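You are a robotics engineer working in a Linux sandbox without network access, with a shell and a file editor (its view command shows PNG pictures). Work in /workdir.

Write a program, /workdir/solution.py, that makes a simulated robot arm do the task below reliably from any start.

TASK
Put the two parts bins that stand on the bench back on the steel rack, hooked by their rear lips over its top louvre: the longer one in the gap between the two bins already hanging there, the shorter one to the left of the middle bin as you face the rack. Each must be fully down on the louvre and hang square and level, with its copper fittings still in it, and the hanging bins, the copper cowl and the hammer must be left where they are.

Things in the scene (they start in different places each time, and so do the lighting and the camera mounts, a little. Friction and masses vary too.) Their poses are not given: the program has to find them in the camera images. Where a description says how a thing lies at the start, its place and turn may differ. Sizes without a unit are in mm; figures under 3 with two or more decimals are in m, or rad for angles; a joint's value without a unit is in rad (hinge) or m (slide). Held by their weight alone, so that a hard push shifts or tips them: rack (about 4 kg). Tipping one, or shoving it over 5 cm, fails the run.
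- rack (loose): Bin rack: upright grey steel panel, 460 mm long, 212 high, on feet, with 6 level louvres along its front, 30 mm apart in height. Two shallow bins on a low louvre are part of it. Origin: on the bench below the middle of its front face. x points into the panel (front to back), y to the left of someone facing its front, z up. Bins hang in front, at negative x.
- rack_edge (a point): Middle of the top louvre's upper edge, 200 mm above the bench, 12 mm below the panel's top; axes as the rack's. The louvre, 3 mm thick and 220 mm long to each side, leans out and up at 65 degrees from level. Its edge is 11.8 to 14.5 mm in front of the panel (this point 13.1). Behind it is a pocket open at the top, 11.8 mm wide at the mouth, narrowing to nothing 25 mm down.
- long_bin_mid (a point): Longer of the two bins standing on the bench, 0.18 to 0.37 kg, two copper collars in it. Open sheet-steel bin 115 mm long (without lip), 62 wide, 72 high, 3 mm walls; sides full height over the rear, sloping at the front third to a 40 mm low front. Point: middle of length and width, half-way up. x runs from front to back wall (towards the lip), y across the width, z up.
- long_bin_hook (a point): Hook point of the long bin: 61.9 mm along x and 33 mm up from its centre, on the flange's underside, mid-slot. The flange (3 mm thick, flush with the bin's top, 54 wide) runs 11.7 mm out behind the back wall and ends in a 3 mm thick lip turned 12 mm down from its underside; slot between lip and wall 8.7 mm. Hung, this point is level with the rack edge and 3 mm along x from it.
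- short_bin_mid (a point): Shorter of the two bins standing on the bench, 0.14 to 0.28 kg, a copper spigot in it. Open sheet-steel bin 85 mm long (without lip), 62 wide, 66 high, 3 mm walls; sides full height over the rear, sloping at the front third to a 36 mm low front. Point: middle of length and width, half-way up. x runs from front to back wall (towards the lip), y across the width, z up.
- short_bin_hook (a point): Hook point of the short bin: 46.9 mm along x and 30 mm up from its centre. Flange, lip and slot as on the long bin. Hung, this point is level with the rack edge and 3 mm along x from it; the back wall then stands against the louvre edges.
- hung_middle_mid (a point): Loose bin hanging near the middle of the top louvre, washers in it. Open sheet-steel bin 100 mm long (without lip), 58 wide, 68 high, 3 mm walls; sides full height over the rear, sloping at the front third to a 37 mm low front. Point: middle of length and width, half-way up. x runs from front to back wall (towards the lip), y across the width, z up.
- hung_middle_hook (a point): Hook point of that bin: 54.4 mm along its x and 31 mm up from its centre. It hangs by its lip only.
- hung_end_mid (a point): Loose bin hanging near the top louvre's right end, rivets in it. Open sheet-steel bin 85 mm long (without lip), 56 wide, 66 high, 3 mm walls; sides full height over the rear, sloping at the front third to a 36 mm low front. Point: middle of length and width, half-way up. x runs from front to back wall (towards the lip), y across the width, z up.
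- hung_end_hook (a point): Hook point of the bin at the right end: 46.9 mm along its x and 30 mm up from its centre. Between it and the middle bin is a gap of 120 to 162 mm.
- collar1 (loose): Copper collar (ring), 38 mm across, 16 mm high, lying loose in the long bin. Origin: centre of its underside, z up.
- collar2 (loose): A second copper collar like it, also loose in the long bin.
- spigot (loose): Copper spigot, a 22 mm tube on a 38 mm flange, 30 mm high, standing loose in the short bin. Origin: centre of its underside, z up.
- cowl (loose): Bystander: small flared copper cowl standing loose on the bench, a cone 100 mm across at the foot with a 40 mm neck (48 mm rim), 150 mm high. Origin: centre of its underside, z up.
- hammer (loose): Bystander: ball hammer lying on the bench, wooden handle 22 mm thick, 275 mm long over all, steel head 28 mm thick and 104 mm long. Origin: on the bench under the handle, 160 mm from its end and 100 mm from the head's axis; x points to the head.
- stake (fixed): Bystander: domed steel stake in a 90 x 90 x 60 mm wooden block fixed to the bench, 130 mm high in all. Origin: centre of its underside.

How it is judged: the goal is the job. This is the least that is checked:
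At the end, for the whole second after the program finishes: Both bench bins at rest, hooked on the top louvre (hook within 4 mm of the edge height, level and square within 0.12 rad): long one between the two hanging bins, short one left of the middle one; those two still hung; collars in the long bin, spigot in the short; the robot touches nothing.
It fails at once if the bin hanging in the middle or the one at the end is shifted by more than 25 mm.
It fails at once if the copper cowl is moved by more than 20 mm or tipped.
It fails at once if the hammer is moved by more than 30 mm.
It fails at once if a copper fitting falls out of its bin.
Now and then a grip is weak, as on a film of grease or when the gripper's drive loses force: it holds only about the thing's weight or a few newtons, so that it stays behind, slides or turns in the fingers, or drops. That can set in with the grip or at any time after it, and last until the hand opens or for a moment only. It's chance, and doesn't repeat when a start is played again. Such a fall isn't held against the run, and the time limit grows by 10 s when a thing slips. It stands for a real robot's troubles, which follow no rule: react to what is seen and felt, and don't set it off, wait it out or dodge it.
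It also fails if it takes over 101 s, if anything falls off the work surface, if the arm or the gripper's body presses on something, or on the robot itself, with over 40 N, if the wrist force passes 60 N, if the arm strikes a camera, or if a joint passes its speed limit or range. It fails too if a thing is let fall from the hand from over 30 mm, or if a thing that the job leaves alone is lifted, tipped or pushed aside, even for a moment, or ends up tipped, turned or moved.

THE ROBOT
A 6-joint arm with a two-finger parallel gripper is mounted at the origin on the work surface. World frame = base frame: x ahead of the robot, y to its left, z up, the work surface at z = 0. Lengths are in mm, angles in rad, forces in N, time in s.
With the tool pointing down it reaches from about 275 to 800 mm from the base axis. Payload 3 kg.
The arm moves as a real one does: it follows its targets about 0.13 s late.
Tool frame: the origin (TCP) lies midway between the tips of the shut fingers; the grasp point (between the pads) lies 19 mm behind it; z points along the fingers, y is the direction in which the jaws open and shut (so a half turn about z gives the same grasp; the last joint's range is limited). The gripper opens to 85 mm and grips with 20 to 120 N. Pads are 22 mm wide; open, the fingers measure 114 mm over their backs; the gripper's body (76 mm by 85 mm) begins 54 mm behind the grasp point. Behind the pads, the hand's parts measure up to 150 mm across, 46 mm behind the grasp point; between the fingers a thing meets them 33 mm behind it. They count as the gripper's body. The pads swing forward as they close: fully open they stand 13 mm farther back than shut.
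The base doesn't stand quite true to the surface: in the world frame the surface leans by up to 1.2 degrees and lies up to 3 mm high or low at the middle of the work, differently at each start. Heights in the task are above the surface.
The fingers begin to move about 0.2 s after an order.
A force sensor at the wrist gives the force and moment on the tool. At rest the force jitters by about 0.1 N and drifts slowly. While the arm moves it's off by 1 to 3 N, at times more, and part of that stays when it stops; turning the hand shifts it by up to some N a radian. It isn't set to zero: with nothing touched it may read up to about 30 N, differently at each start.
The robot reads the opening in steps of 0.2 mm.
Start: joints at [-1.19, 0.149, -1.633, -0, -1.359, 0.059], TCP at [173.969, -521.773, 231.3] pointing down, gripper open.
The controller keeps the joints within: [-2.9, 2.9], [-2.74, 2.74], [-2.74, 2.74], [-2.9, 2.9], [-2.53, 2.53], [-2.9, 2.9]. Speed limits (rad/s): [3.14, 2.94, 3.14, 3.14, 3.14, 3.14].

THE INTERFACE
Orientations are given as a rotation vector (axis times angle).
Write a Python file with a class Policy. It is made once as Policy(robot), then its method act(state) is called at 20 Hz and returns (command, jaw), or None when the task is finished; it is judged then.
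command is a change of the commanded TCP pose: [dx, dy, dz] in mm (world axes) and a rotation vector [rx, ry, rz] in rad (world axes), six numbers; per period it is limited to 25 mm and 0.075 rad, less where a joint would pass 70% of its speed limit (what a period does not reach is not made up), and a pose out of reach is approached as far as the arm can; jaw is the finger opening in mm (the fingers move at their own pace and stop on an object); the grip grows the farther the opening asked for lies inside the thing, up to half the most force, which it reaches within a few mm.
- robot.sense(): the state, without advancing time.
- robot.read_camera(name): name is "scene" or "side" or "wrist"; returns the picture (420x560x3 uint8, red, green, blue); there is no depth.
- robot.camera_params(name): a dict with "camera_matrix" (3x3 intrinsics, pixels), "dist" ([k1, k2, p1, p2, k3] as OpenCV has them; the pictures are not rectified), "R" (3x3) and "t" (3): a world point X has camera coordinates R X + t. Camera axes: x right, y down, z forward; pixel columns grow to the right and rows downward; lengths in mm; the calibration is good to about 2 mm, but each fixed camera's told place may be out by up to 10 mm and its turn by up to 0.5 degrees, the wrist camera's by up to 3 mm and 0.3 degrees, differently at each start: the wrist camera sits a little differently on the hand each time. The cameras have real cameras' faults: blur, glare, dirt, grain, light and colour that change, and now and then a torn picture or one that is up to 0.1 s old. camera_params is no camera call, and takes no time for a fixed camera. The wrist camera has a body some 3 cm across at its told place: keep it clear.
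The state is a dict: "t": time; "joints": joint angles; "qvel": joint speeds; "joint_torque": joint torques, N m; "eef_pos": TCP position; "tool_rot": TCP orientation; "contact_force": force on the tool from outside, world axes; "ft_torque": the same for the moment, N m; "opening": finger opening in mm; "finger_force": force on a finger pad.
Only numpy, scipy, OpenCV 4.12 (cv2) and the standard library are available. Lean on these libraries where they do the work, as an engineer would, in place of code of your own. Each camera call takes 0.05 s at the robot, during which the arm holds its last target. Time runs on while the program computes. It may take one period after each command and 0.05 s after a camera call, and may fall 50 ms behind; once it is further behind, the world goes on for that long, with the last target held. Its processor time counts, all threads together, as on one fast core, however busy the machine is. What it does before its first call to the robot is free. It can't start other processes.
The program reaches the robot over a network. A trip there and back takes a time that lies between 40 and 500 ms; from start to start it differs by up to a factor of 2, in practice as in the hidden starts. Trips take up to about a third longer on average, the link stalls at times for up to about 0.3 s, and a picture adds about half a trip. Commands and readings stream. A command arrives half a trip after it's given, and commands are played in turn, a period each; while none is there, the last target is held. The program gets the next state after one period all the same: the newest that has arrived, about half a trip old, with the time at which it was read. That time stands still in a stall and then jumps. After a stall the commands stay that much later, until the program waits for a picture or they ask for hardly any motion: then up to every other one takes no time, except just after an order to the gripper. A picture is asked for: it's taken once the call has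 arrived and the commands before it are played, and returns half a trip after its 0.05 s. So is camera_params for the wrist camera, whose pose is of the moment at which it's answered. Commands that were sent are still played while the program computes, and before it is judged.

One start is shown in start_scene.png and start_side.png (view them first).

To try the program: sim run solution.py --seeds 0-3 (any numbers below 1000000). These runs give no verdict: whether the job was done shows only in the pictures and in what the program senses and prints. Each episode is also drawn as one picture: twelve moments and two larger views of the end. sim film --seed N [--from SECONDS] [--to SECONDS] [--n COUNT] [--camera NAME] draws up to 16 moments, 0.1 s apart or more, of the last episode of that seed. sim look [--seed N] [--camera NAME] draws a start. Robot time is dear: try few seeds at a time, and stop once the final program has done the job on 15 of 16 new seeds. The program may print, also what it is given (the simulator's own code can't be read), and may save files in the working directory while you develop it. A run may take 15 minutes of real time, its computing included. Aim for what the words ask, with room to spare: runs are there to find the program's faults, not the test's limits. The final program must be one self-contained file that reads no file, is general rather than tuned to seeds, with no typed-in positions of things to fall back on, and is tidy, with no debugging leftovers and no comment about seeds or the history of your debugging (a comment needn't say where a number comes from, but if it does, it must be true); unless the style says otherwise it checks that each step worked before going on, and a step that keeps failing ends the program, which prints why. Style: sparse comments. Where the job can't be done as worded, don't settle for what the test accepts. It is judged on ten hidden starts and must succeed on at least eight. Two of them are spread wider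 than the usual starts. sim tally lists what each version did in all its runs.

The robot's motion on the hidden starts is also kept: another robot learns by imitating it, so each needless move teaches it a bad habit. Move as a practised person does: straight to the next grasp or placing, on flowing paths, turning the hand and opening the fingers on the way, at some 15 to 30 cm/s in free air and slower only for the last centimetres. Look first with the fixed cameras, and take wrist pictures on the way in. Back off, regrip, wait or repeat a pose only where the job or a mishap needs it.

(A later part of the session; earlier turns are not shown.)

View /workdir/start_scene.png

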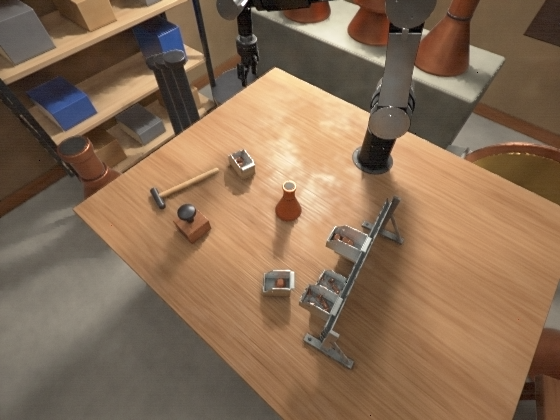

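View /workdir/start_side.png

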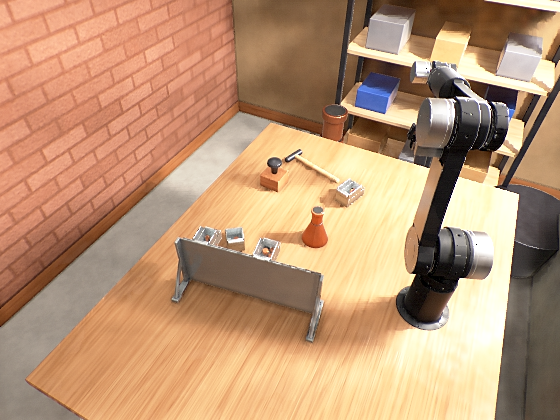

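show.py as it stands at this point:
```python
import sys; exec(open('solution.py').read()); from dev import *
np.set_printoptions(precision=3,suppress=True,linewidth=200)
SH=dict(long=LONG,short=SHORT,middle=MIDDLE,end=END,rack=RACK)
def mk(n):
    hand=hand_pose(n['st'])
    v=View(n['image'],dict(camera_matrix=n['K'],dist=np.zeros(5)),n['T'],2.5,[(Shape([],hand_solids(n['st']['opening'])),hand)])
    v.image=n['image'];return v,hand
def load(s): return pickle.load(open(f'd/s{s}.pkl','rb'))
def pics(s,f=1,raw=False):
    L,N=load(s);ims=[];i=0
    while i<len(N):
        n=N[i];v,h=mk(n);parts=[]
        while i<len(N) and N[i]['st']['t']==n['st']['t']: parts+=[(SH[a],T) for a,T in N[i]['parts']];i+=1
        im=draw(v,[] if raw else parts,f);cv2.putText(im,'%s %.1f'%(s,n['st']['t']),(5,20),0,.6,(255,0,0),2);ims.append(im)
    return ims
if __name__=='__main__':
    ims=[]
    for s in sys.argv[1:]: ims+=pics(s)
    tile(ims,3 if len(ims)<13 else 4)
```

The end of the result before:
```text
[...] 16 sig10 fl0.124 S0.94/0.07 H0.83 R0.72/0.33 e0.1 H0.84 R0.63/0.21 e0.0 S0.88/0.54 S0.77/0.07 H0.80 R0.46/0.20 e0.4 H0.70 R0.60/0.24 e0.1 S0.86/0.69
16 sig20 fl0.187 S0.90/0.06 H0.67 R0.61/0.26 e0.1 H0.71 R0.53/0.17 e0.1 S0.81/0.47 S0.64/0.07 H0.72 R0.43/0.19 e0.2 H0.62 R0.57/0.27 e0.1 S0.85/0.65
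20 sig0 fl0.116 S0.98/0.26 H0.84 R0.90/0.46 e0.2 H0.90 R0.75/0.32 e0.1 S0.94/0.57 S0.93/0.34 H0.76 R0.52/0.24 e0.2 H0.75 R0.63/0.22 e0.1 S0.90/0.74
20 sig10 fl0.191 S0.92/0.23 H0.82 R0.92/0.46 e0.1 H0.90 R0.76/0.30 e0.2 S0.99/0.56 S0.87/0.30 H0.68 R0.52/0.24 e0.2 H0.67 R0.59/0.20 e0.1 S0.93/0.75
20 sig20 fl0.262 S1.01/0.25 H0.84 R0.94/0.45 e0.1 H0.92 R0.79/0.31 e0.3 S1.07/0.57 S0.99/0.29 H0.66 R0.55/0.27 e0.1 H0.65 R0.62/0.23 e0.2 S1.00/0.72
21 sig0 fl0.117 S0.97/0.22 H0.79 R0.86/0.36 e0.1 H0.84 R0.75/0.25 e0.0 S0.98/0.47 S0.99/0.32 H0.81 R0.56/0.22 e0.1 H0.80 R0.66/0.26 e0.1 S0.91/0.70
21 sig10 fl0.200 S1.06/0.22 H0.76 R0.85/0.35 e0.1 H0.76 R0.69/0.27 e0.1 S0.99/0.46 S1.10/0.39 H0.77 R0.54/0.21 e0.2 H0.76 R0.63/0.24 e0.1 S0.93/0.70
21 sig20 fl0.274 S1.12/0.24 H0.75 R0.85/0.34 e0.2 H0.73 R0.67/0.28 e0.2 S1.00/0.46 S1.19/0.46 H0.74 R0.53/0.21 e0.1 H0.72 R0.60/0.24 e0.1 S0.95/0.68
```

```bash
cd /workdir && md5sum solution.py && sim run solution.py --seeds 2000-2003 && sim run solution.py --seeds 2004-2007; sim tally | tail -2
```

```text
ec5ac5c81a064cfbc4b68949bb7ff020  solution.py
seed 2000: ran (33.02 s, 3.93 s of it while the program computed)
  peaks (forces smoothed over 0.04 s; joint_speed as a share of its limit): {'wrist_N': 12.3, 'joint_speed': 0.33}
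  printed:
    The long bin hangs: hook -0.5 mm from the edge height, square and level within 0.005 rad.
    The short bin hangs: hook +0.7 mm from the edge height, square and level within 0.011 rad.
seed 2001: ran (33.32 s, 3.71 s of it while the program computed)
  peaks (forces smoothed over 0.04 s; joint_speed as a share of its limit): {'wrist_N': 21.58, 'joint_speed': 0.29}
  printed:
    The long bin hangs: hook -0.1 mm from the edge height, square and level within 0.006 rad.
    The short bin hangs: hook +0.1 mm from the edge height, square and level within 0.008 rad.
seed 2002: ran (34.0 s, 3.6 s of it while the program computed)
  peaks (forces smoothed over 0.04 s; joint_speed as a share of its limit): {'wrist_N': 13.14, 'joint_speed': 0.31}
  printed:
    The long bin hangs: hook +0.7 mm from the edge height, square and level within 0.007 rad.
    The short bin hangs: hook +0.2 mm from the edge height, square and level within 0.004 rad.
seed 2003: ran (33.57 s, 3.25 s of it while the program computed)
  peaks (forces smoothed over 0.04 s; joint_speed as a share of its limit): {'wrist_N': 15.15, 'joint_speed': 0.33}
  printed:
    The long bin hangs: hook +0.3 mm from the edge height, square and level within 0.004 rad.
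    The short bin hangs: hook +0.5 mm from the edge height, square and level within 0.009 rad.
seed 2000 drawn, picture: /workdir/pics/film_99_2000.png
seed 2001 drawn, picture: /workdir/pics/film_99_2001.png
seed 2002 drawn, picture: /workdir/pics/film_99_2002.png
seed 2003 drawn, picture: /workdir/pics/film_99_2003.png
4 run
seed 2004: ran (34.08 s, 4.27 s of it while the program computed)
  peaks (forces smoothed over 0.04 s; joint_speed as a share of its limit): {'wrist_N': 15.62, 'joint_speed': 0.3}
  printed:
    The long bin hangs: hook +0.1 mm from the edge height, square and level within 0.005 rad.
    The short bin hangs: hook +0.4 mm from the edge height, square and level within 0.003 rad.
seed 2005: ran (36.47 s, 3.74 s of it while the program computed)
  peaks (forces smoothed over 0.04 s; joint_speed as a share of its limit): {'wrist_N': 15.69, 'joint_speed': 0.2}
  printed:
    The long bin hangs: hook +0.3 mm from the edge height, square and level within 0.005 rad.
    The short bin hangs: hook +0.2 mm from the edge height, square and level within 0.006 rad.
seed 2006: ran (36.83 s, 3.98 s of it while the program computed)
  peaks (forces smoothed over 0.04 s; joint_speed as a share of its limit): {'wrist_N': 24.8, 'joint_speed': 0.3}
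  printed:
    The long bin hangs: hook -0.6 mm from the edge height, square and level within 0.005 rad.
    The short bin hangs: hook -0.2 mm from the edge height, square and level within 0.008 rad.
seed 2007: ran (33.3 s, 3.62 s of it while the program computed)
  peaks (forces smoothed over 0.04 s; joint_speed as a share of its limit): {'wrist_N': 11.84, 'joint_speed': 0.29}
  printed:
    The long bin hangs: hook +0.3 mm from the edge height, square and level within 0.002 rad.
    The short bin hangs: hook +0.9 mm from the edge height, square and level within 0.005 rad.
seed 2004 drawn, picture: /workdir/pics/film_103_2004.png
seed 2005 drawn, picture: /workdir/pics/film_103_2005.png
seed 2006 drawn, picture: /workdir/pics/film_103_2006.png
seed 2007 drawn, picture: /workdir/pics/film_103_2007.png
4 run
version 15, dbg.py: 3 runs, on seeds 31,34,50; peak wrist force 22 N, highest fall 2 mm, largest shift of a thing to be left alone 0 mm
version 16, solution.py as it stands: 8 runs, on seeds 2000-2007; peak wrist force 25 N, highest fall 2 mm, largest shift of a thing to be left alone 0 mm
```

```bash
cd /workdir && sim run solution.py --seeds 2008-2011 && sim run solution.py --seeds 2012-2015; sim tally | tail -1
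```

```text
seed 2008: ran (33.22 s, 3.36 s of it while the program computed)
  peaks (forces smoothed over 0.04 s; joint_speed as a share of its limit): {'wrist_N': 12.2, 'joint_speed': 0.37}
  printed:
    The long bin hangs: hook -0.3 mm from the edge height, square and level within 0.008 rad.
    The short bin hangs: hook -0.4 mm from the edge height, square and level within 0.003 rad.
seed 2009: ran (35.36 s, 3.25 s of it while the program computed)
  peaks (forces smoothed over 0.04 s; joint_speed as a share of its limit): {'wrist_N': 14.64, 'joint_speed': 0.33}
  printed:
    The long bin hangs: hook +0.6 mm from the edge height, square and level within 0.004 rad.
    The short bin hangs: hook -0.1 mm from the edge height, square and level within 0.002 rad.
seed 2010: ran (33.6 s, 3.23 s of it while the program computed)
  peaks (forces smoothed over 0.04 s; joint_speed as a share of its limit): {'wrist_N': 16.42, 'joint_speed': 0.27}
  printed:
    The long bin hangs: hook +0.1 mm from the edge height, square and level within 0.006 rad.
    The short bin hangs: hook -0.5 mm from the edge height, square and level within 0.003 rad.
seed 2011: ran (37.81 s, 3.75 s of it while the program computed)
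  peaks (forces smoothed over 0.04 s; joint_speed as a share of its limit): {'wrist_N': 15.84, 'joint_speed': 0.28}
  printed:
    The long bin hangs: hook -0.5 mm from the edge height, square and level within 0.003 rad.
    The short bin hangs: hook +0.4 mm from the edge height, square and level within 0.008 rad.
seed 2008 drawn, picture: /workdir/pics/film_107_2008.png
seed 2009 drawn, picture: /workdir/pics/film_107_2009.png
seed 2010 drawn, picture: /workdir/pics/film_107_2010.png
seed 2011 drawn, picture: /workdir/pics/film_107_2011.png
4 run
seed 2012: ran (30.72 s, 3.75 s of it while the program computed)
  peaks (forces smoothed over 0.04 s; joint_speed as a share of its limit): {'wrist_N': 15.73, 'joint_speed': 0.22}
  printed:
    The long bin hangs: hook -0.4 mm from the edge height, square and level within 0.004 rad.
    The short bin hangs: hook +0.3 mm from the edge height, square and level within 0.005 rad.
seed 2013: ran (107.87 s, 4.78 s of it while the program computed)
  peaks (forces smoothed over 0.04 s; joint_speed as a share of its limit): {'wrist_N': 17.93, 'joint_speed': 0.31}
  printed:
    The long bin does not go down on the louvre.
    The long bin does not go down on the louvre.
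    The long bin slipped out of the fingers.
    The long bin does not go down on the louvre.
    Stopped: this happened 3 times.
seed 2014: ran (36.43 s, 3.9 s of it while the program computed)
  peaks (forces smoothed over 0.04 s; joint_speed as a share of its limit): {'wrist_N': 23.43, 'joint_speed': 0.2}
  printed:
    The long bin hangs: hook +0.1 mm from the edge height, square and level within 0.004 rad.
    The short bin hangs: hook +0.2 mm from the edge height, square and level within 0.003 rad.
seed 2015: ran (31.65 s, 4.52 s of it while the program computed)
  peaks (forces smoothed over 0.04 s; joint_speed as a share of its limit): {'wrist_N': 16.69, 'joint_speed': 0.22}
  printed:
    The long bin hangs: hook -0.6 mm from the edge height, square and level within 0.002 rad.
    The short bin hangs: hook -1.4 mm from the edge height, square and level within 0.010 rad.
seed 2012 drawn, picture: /workdir/pics/film_111_2012.png
seed 2013 drawn, picture: /workdir/pics/film_111_2013.png
seed 2014 drawn, picture: /workdir/pics/film_111_2014.png
seed 2015 drawn, picture: /workdir/pics/film_111_2015.png
4 run
version 16, solution.py as it stands: 16 runs, on seeds 2000-2015; peak wrist force 25 N, highest fall 4 mm, largest shift of a thing to be left alone 0 mm
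```

```bash
cd /workdir && sim film --seed 2013 --from 11 --to 30 --n 16 --camera wrist; python3 - <<'E'
import cv2,glob,numpy as np
ims=[]
for s in range(2000,2016):
    im=cv2.imread(glob.glob(f'pics/film_*_{s}.png')[0]) if s!=2013 else cv2.imread('pics/film_111_2013.png')
    a=im[675:,:600];b=im[675:,600:][150:400,80:460]
    t=np.hstack([cv2.resize(a,(280,210)),cv2.resize(b,(320,210))]);cv2.putText(t,str(s),(200,20),0,.6,(0,0,255),2);ims.append(t)
ims+=[0*ims[0]]*2
cv2.imwrite('v.png',np.vstack([np.hstack(ims[i:i+3]) for i in range(0,18,3)]))
E
```

View /workdir/v.png

View /workdir/pics/film_111_2013.png

```text
picture: /workdir/pics/part_5_2013.png
```

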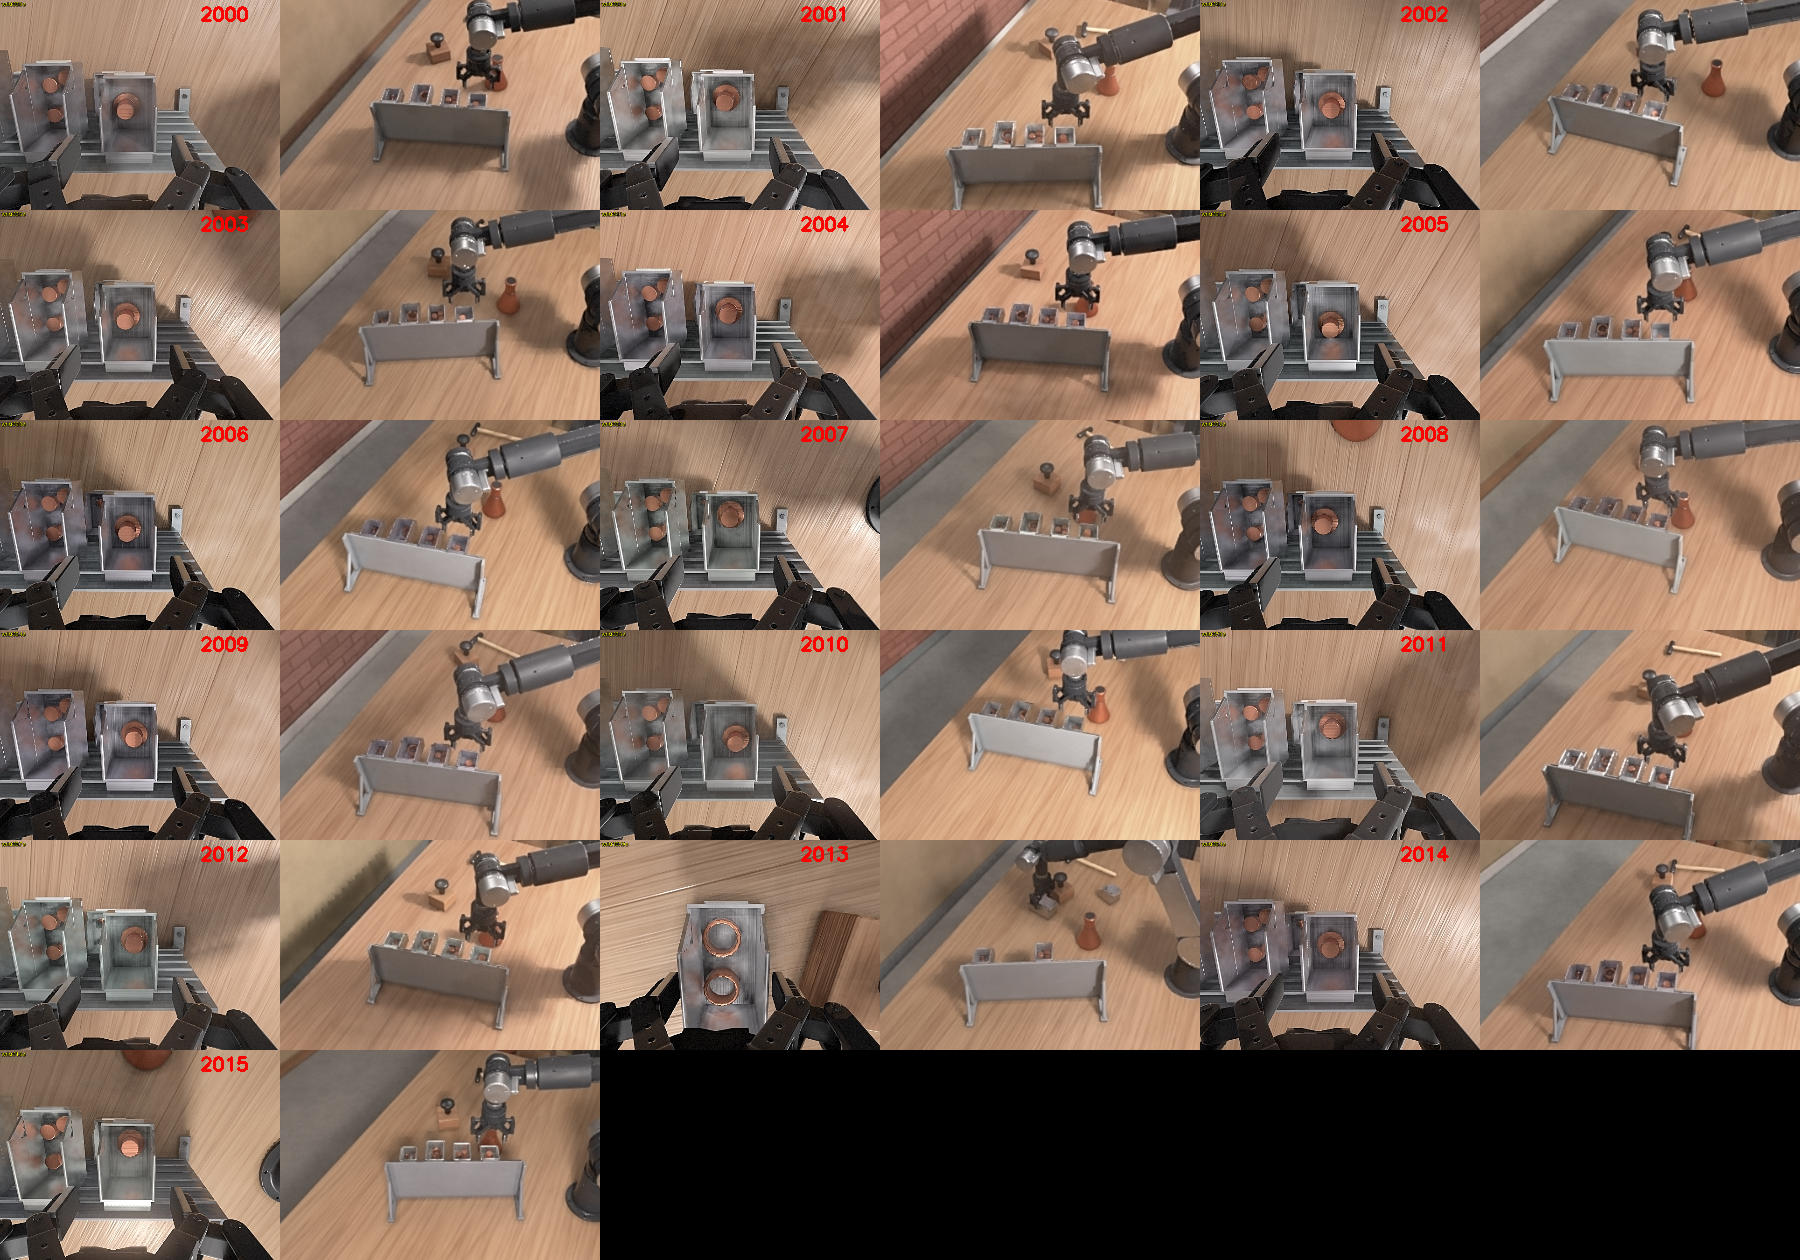

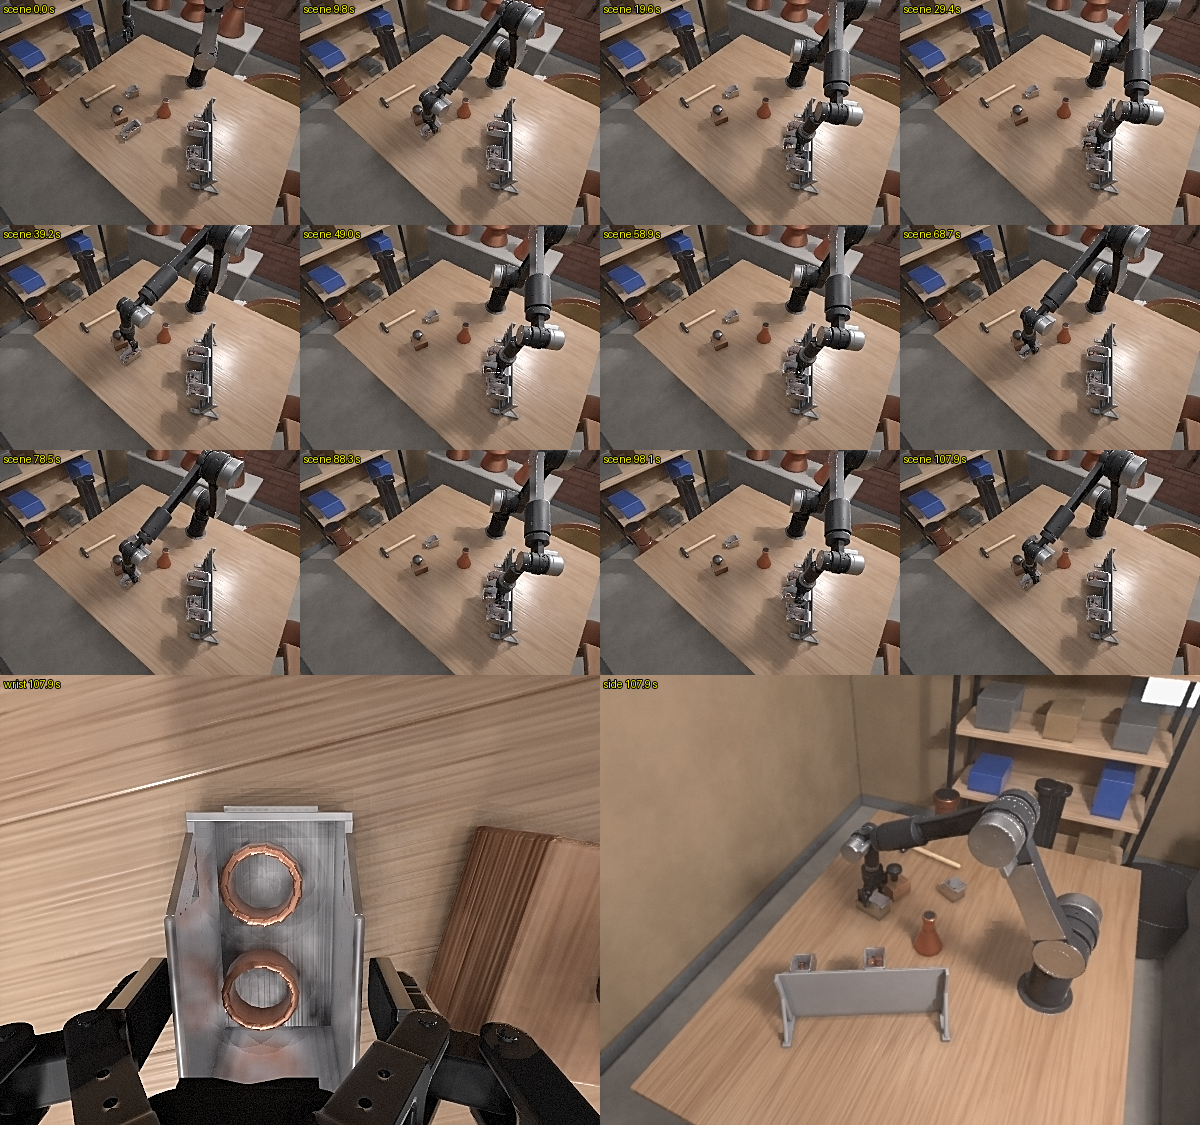

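View /workdir/pics/part_5_2013.png

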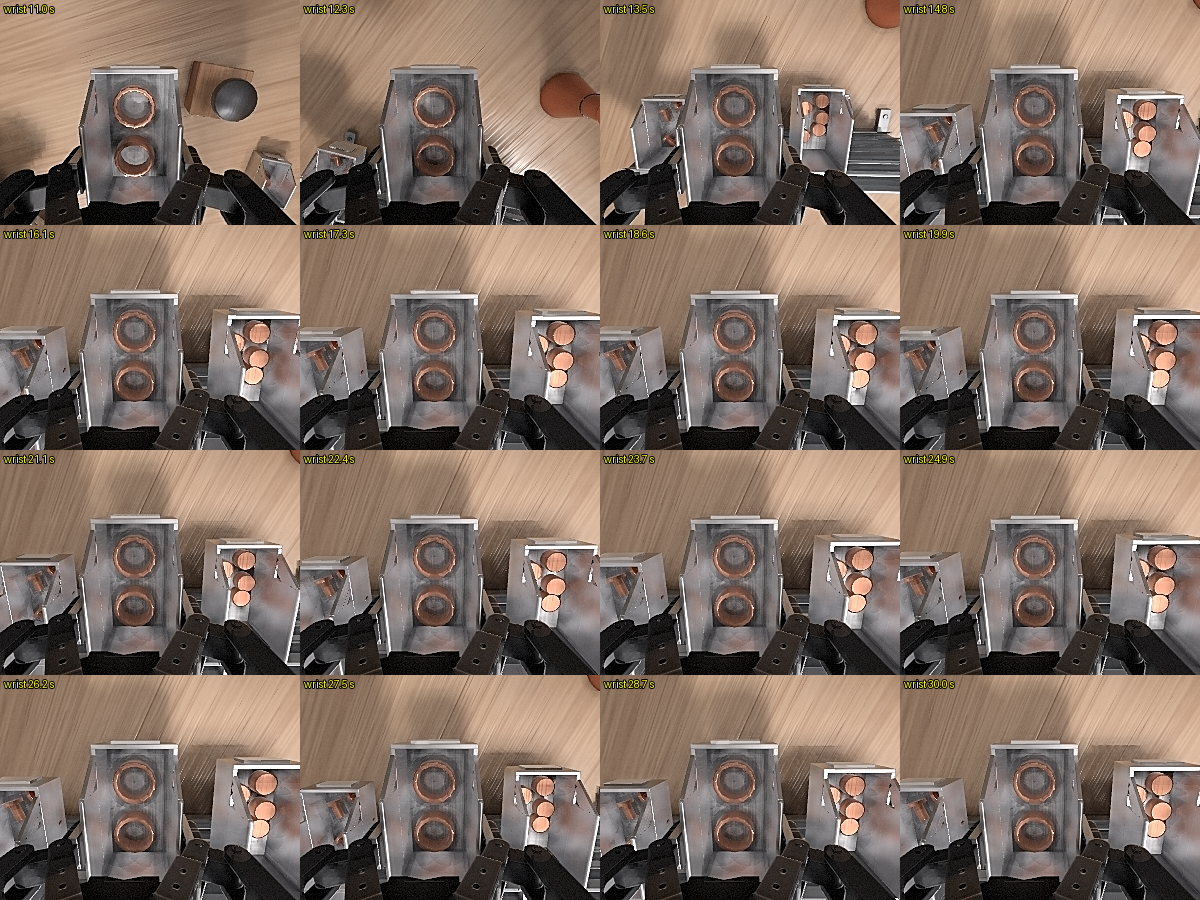

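```bash
cd /workdir && sim film --seed 2013 --from 18 --to 19 --n 2 --camera side; sim film --seed 2013 --from 9.5 --to 18 --n 2 --camera scene; md5sum solution.py; grep -n -i "seed\|open(\|pickle\|debug" solution.py; sim tally | tail -1
```

```text
picture: /workdir/pics/part_6_2013.png
picture: /workdir/pics/part_7_2013.png
ec5ac5c81a064cfbc4b68949bb7ff020  solution.py
version 16, solution.py as it stands: 16 runs, on seeds 2000-2015; peak wrist force 25 N, highest fall 4 mm, largest shift of a thing to be left alone 0 mm
```

View /workdir/pics/part_6_2013.png

View /workdir/pics/part_7_2013.png

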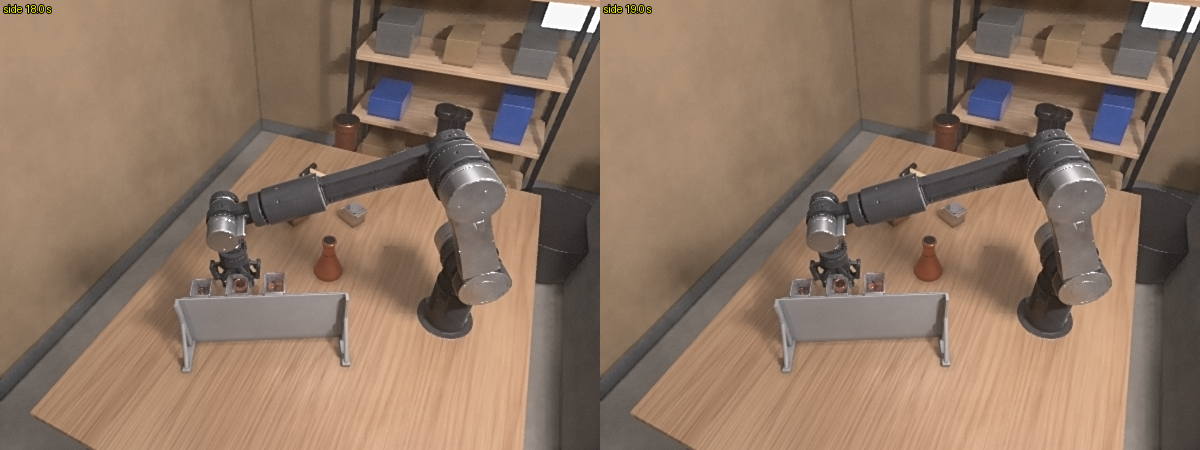

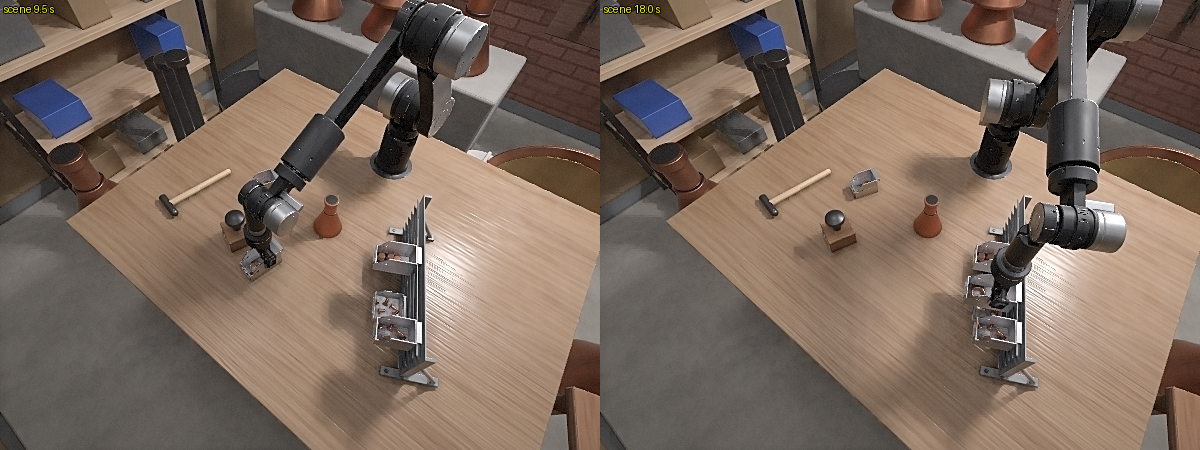

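```bash
cd /workdir && sim film --seed 2013 --from 14.9 --to 19 --n 2 --camera wrist && cat > t18.py <<'E'
from show import *
import glob
im=cv2.imread(sorted(glob.glob('pics/part_*_2013.png'),key=lambda f:int(f.split('_')[1]))[-1])[...,::-1]
L,N=load(34);n=[n for n in N if n['tag']=='held'][1];r=[n for n in N if n['tag']=='rack'][1]
print(n['K'],[load(s)[1][0]['K'][[0,0,1],[0,2,2]] for s in (31,43,46,50)])
v0,h=mk(n);T=r['parts'][0][1];q0=np.r_[coords(T),[(inv(T)@P)[1,3] for _,P in r['parts'][1:3]]]
out=[]
for k in (0,1):
    m=dict(n);m['image']=cv2.resize(np.ascontiguousarray(im[:450,600*k:600*k+600]),(560,420),interpolation=cv2.INTER_AREA)
    v,_=mk(m);P=n['parts'][0][1]
    b=lambda q:[(LONG.in_hand,P@pose(*q))]
    s,q=best_of([polish(v,b,np.r_[mv@P[:3,:3],0,0,0],(3,3,4,.02,.02,.02),200) for _,mv in seek(v,b(np.zeros(6)),grid_of(*[np.arange(-10,11,2)]*3))]);P=P@pose(*q)
    v.screens.append((LONG,P))
    s2,qr=best_of([locate_rack(v,q0+np.r_[0,0,dz,0,0,0,dy,-dy],{},(3,3,5,.02,.015,.015,6,6),14) for dz in (0,12,24) for dy in (-10,0,10)])
    print(round(s,2),q,round(s2,2),qr,'hook',coords(inv(pose(*qr[:6])@pose(HUNG_HOOK_X,0,EDGE_Z))@P@LONG.hook))
    out.append(draw(v,[(LONG,P)]+rack_parts(qr),1.6))
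tile(out,2)
E
python3 t18.py
```

View /workdir/v.png

```text
picture: /workdir/pics/part_8_2013.png
[[370.067   0.    279.15 ]
 [  0.    370.067 204.133]
 [  0.      0.      1.   ]] [array([370.067, 279.15 , 204.133]), array([370.067, 279.15 , 204.133]), array([370.067, 279.15 , 204.133]), array([370.067, 279.15 , 204.133])]
0.71 [ 0.584  2.218 -0.596  0.01   0.005  0.035] 0.78 [ 452.203  288.671   -4.905    1.932   -0.01     0.005   42.028 -157.506] hook [ -9.38  -58.513  28.049   0.      0.02    0.033]
0.77 [ 1.506  2.089 -1.933  0.012 -0.008  0.016] 0.8 [ 453.958  280.065   25.255    1.927   -0.017   -0.006   39.469 -157.182] hook [  0.728 -61.082  -3.267   0.008   0.013   0.026]
```

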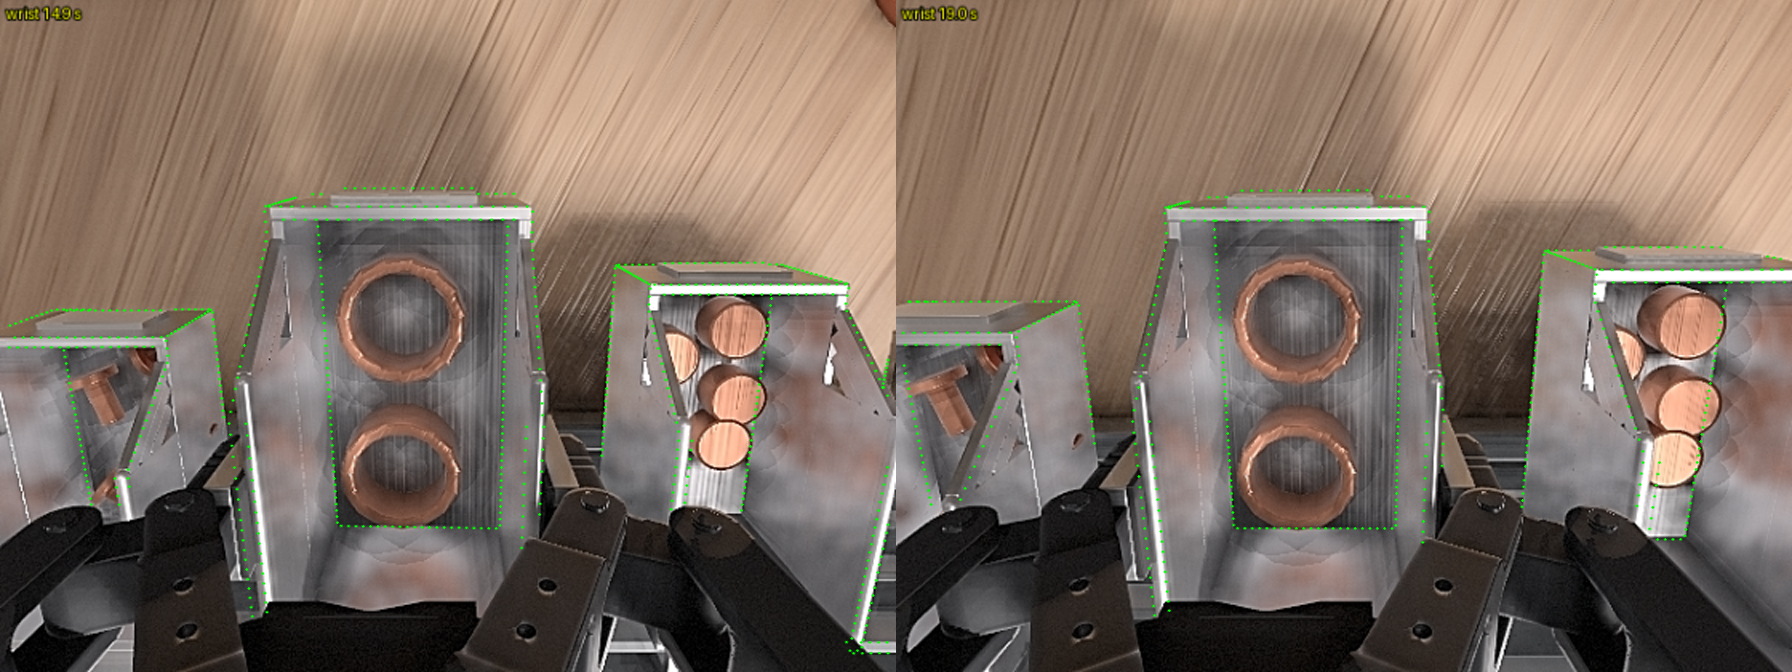

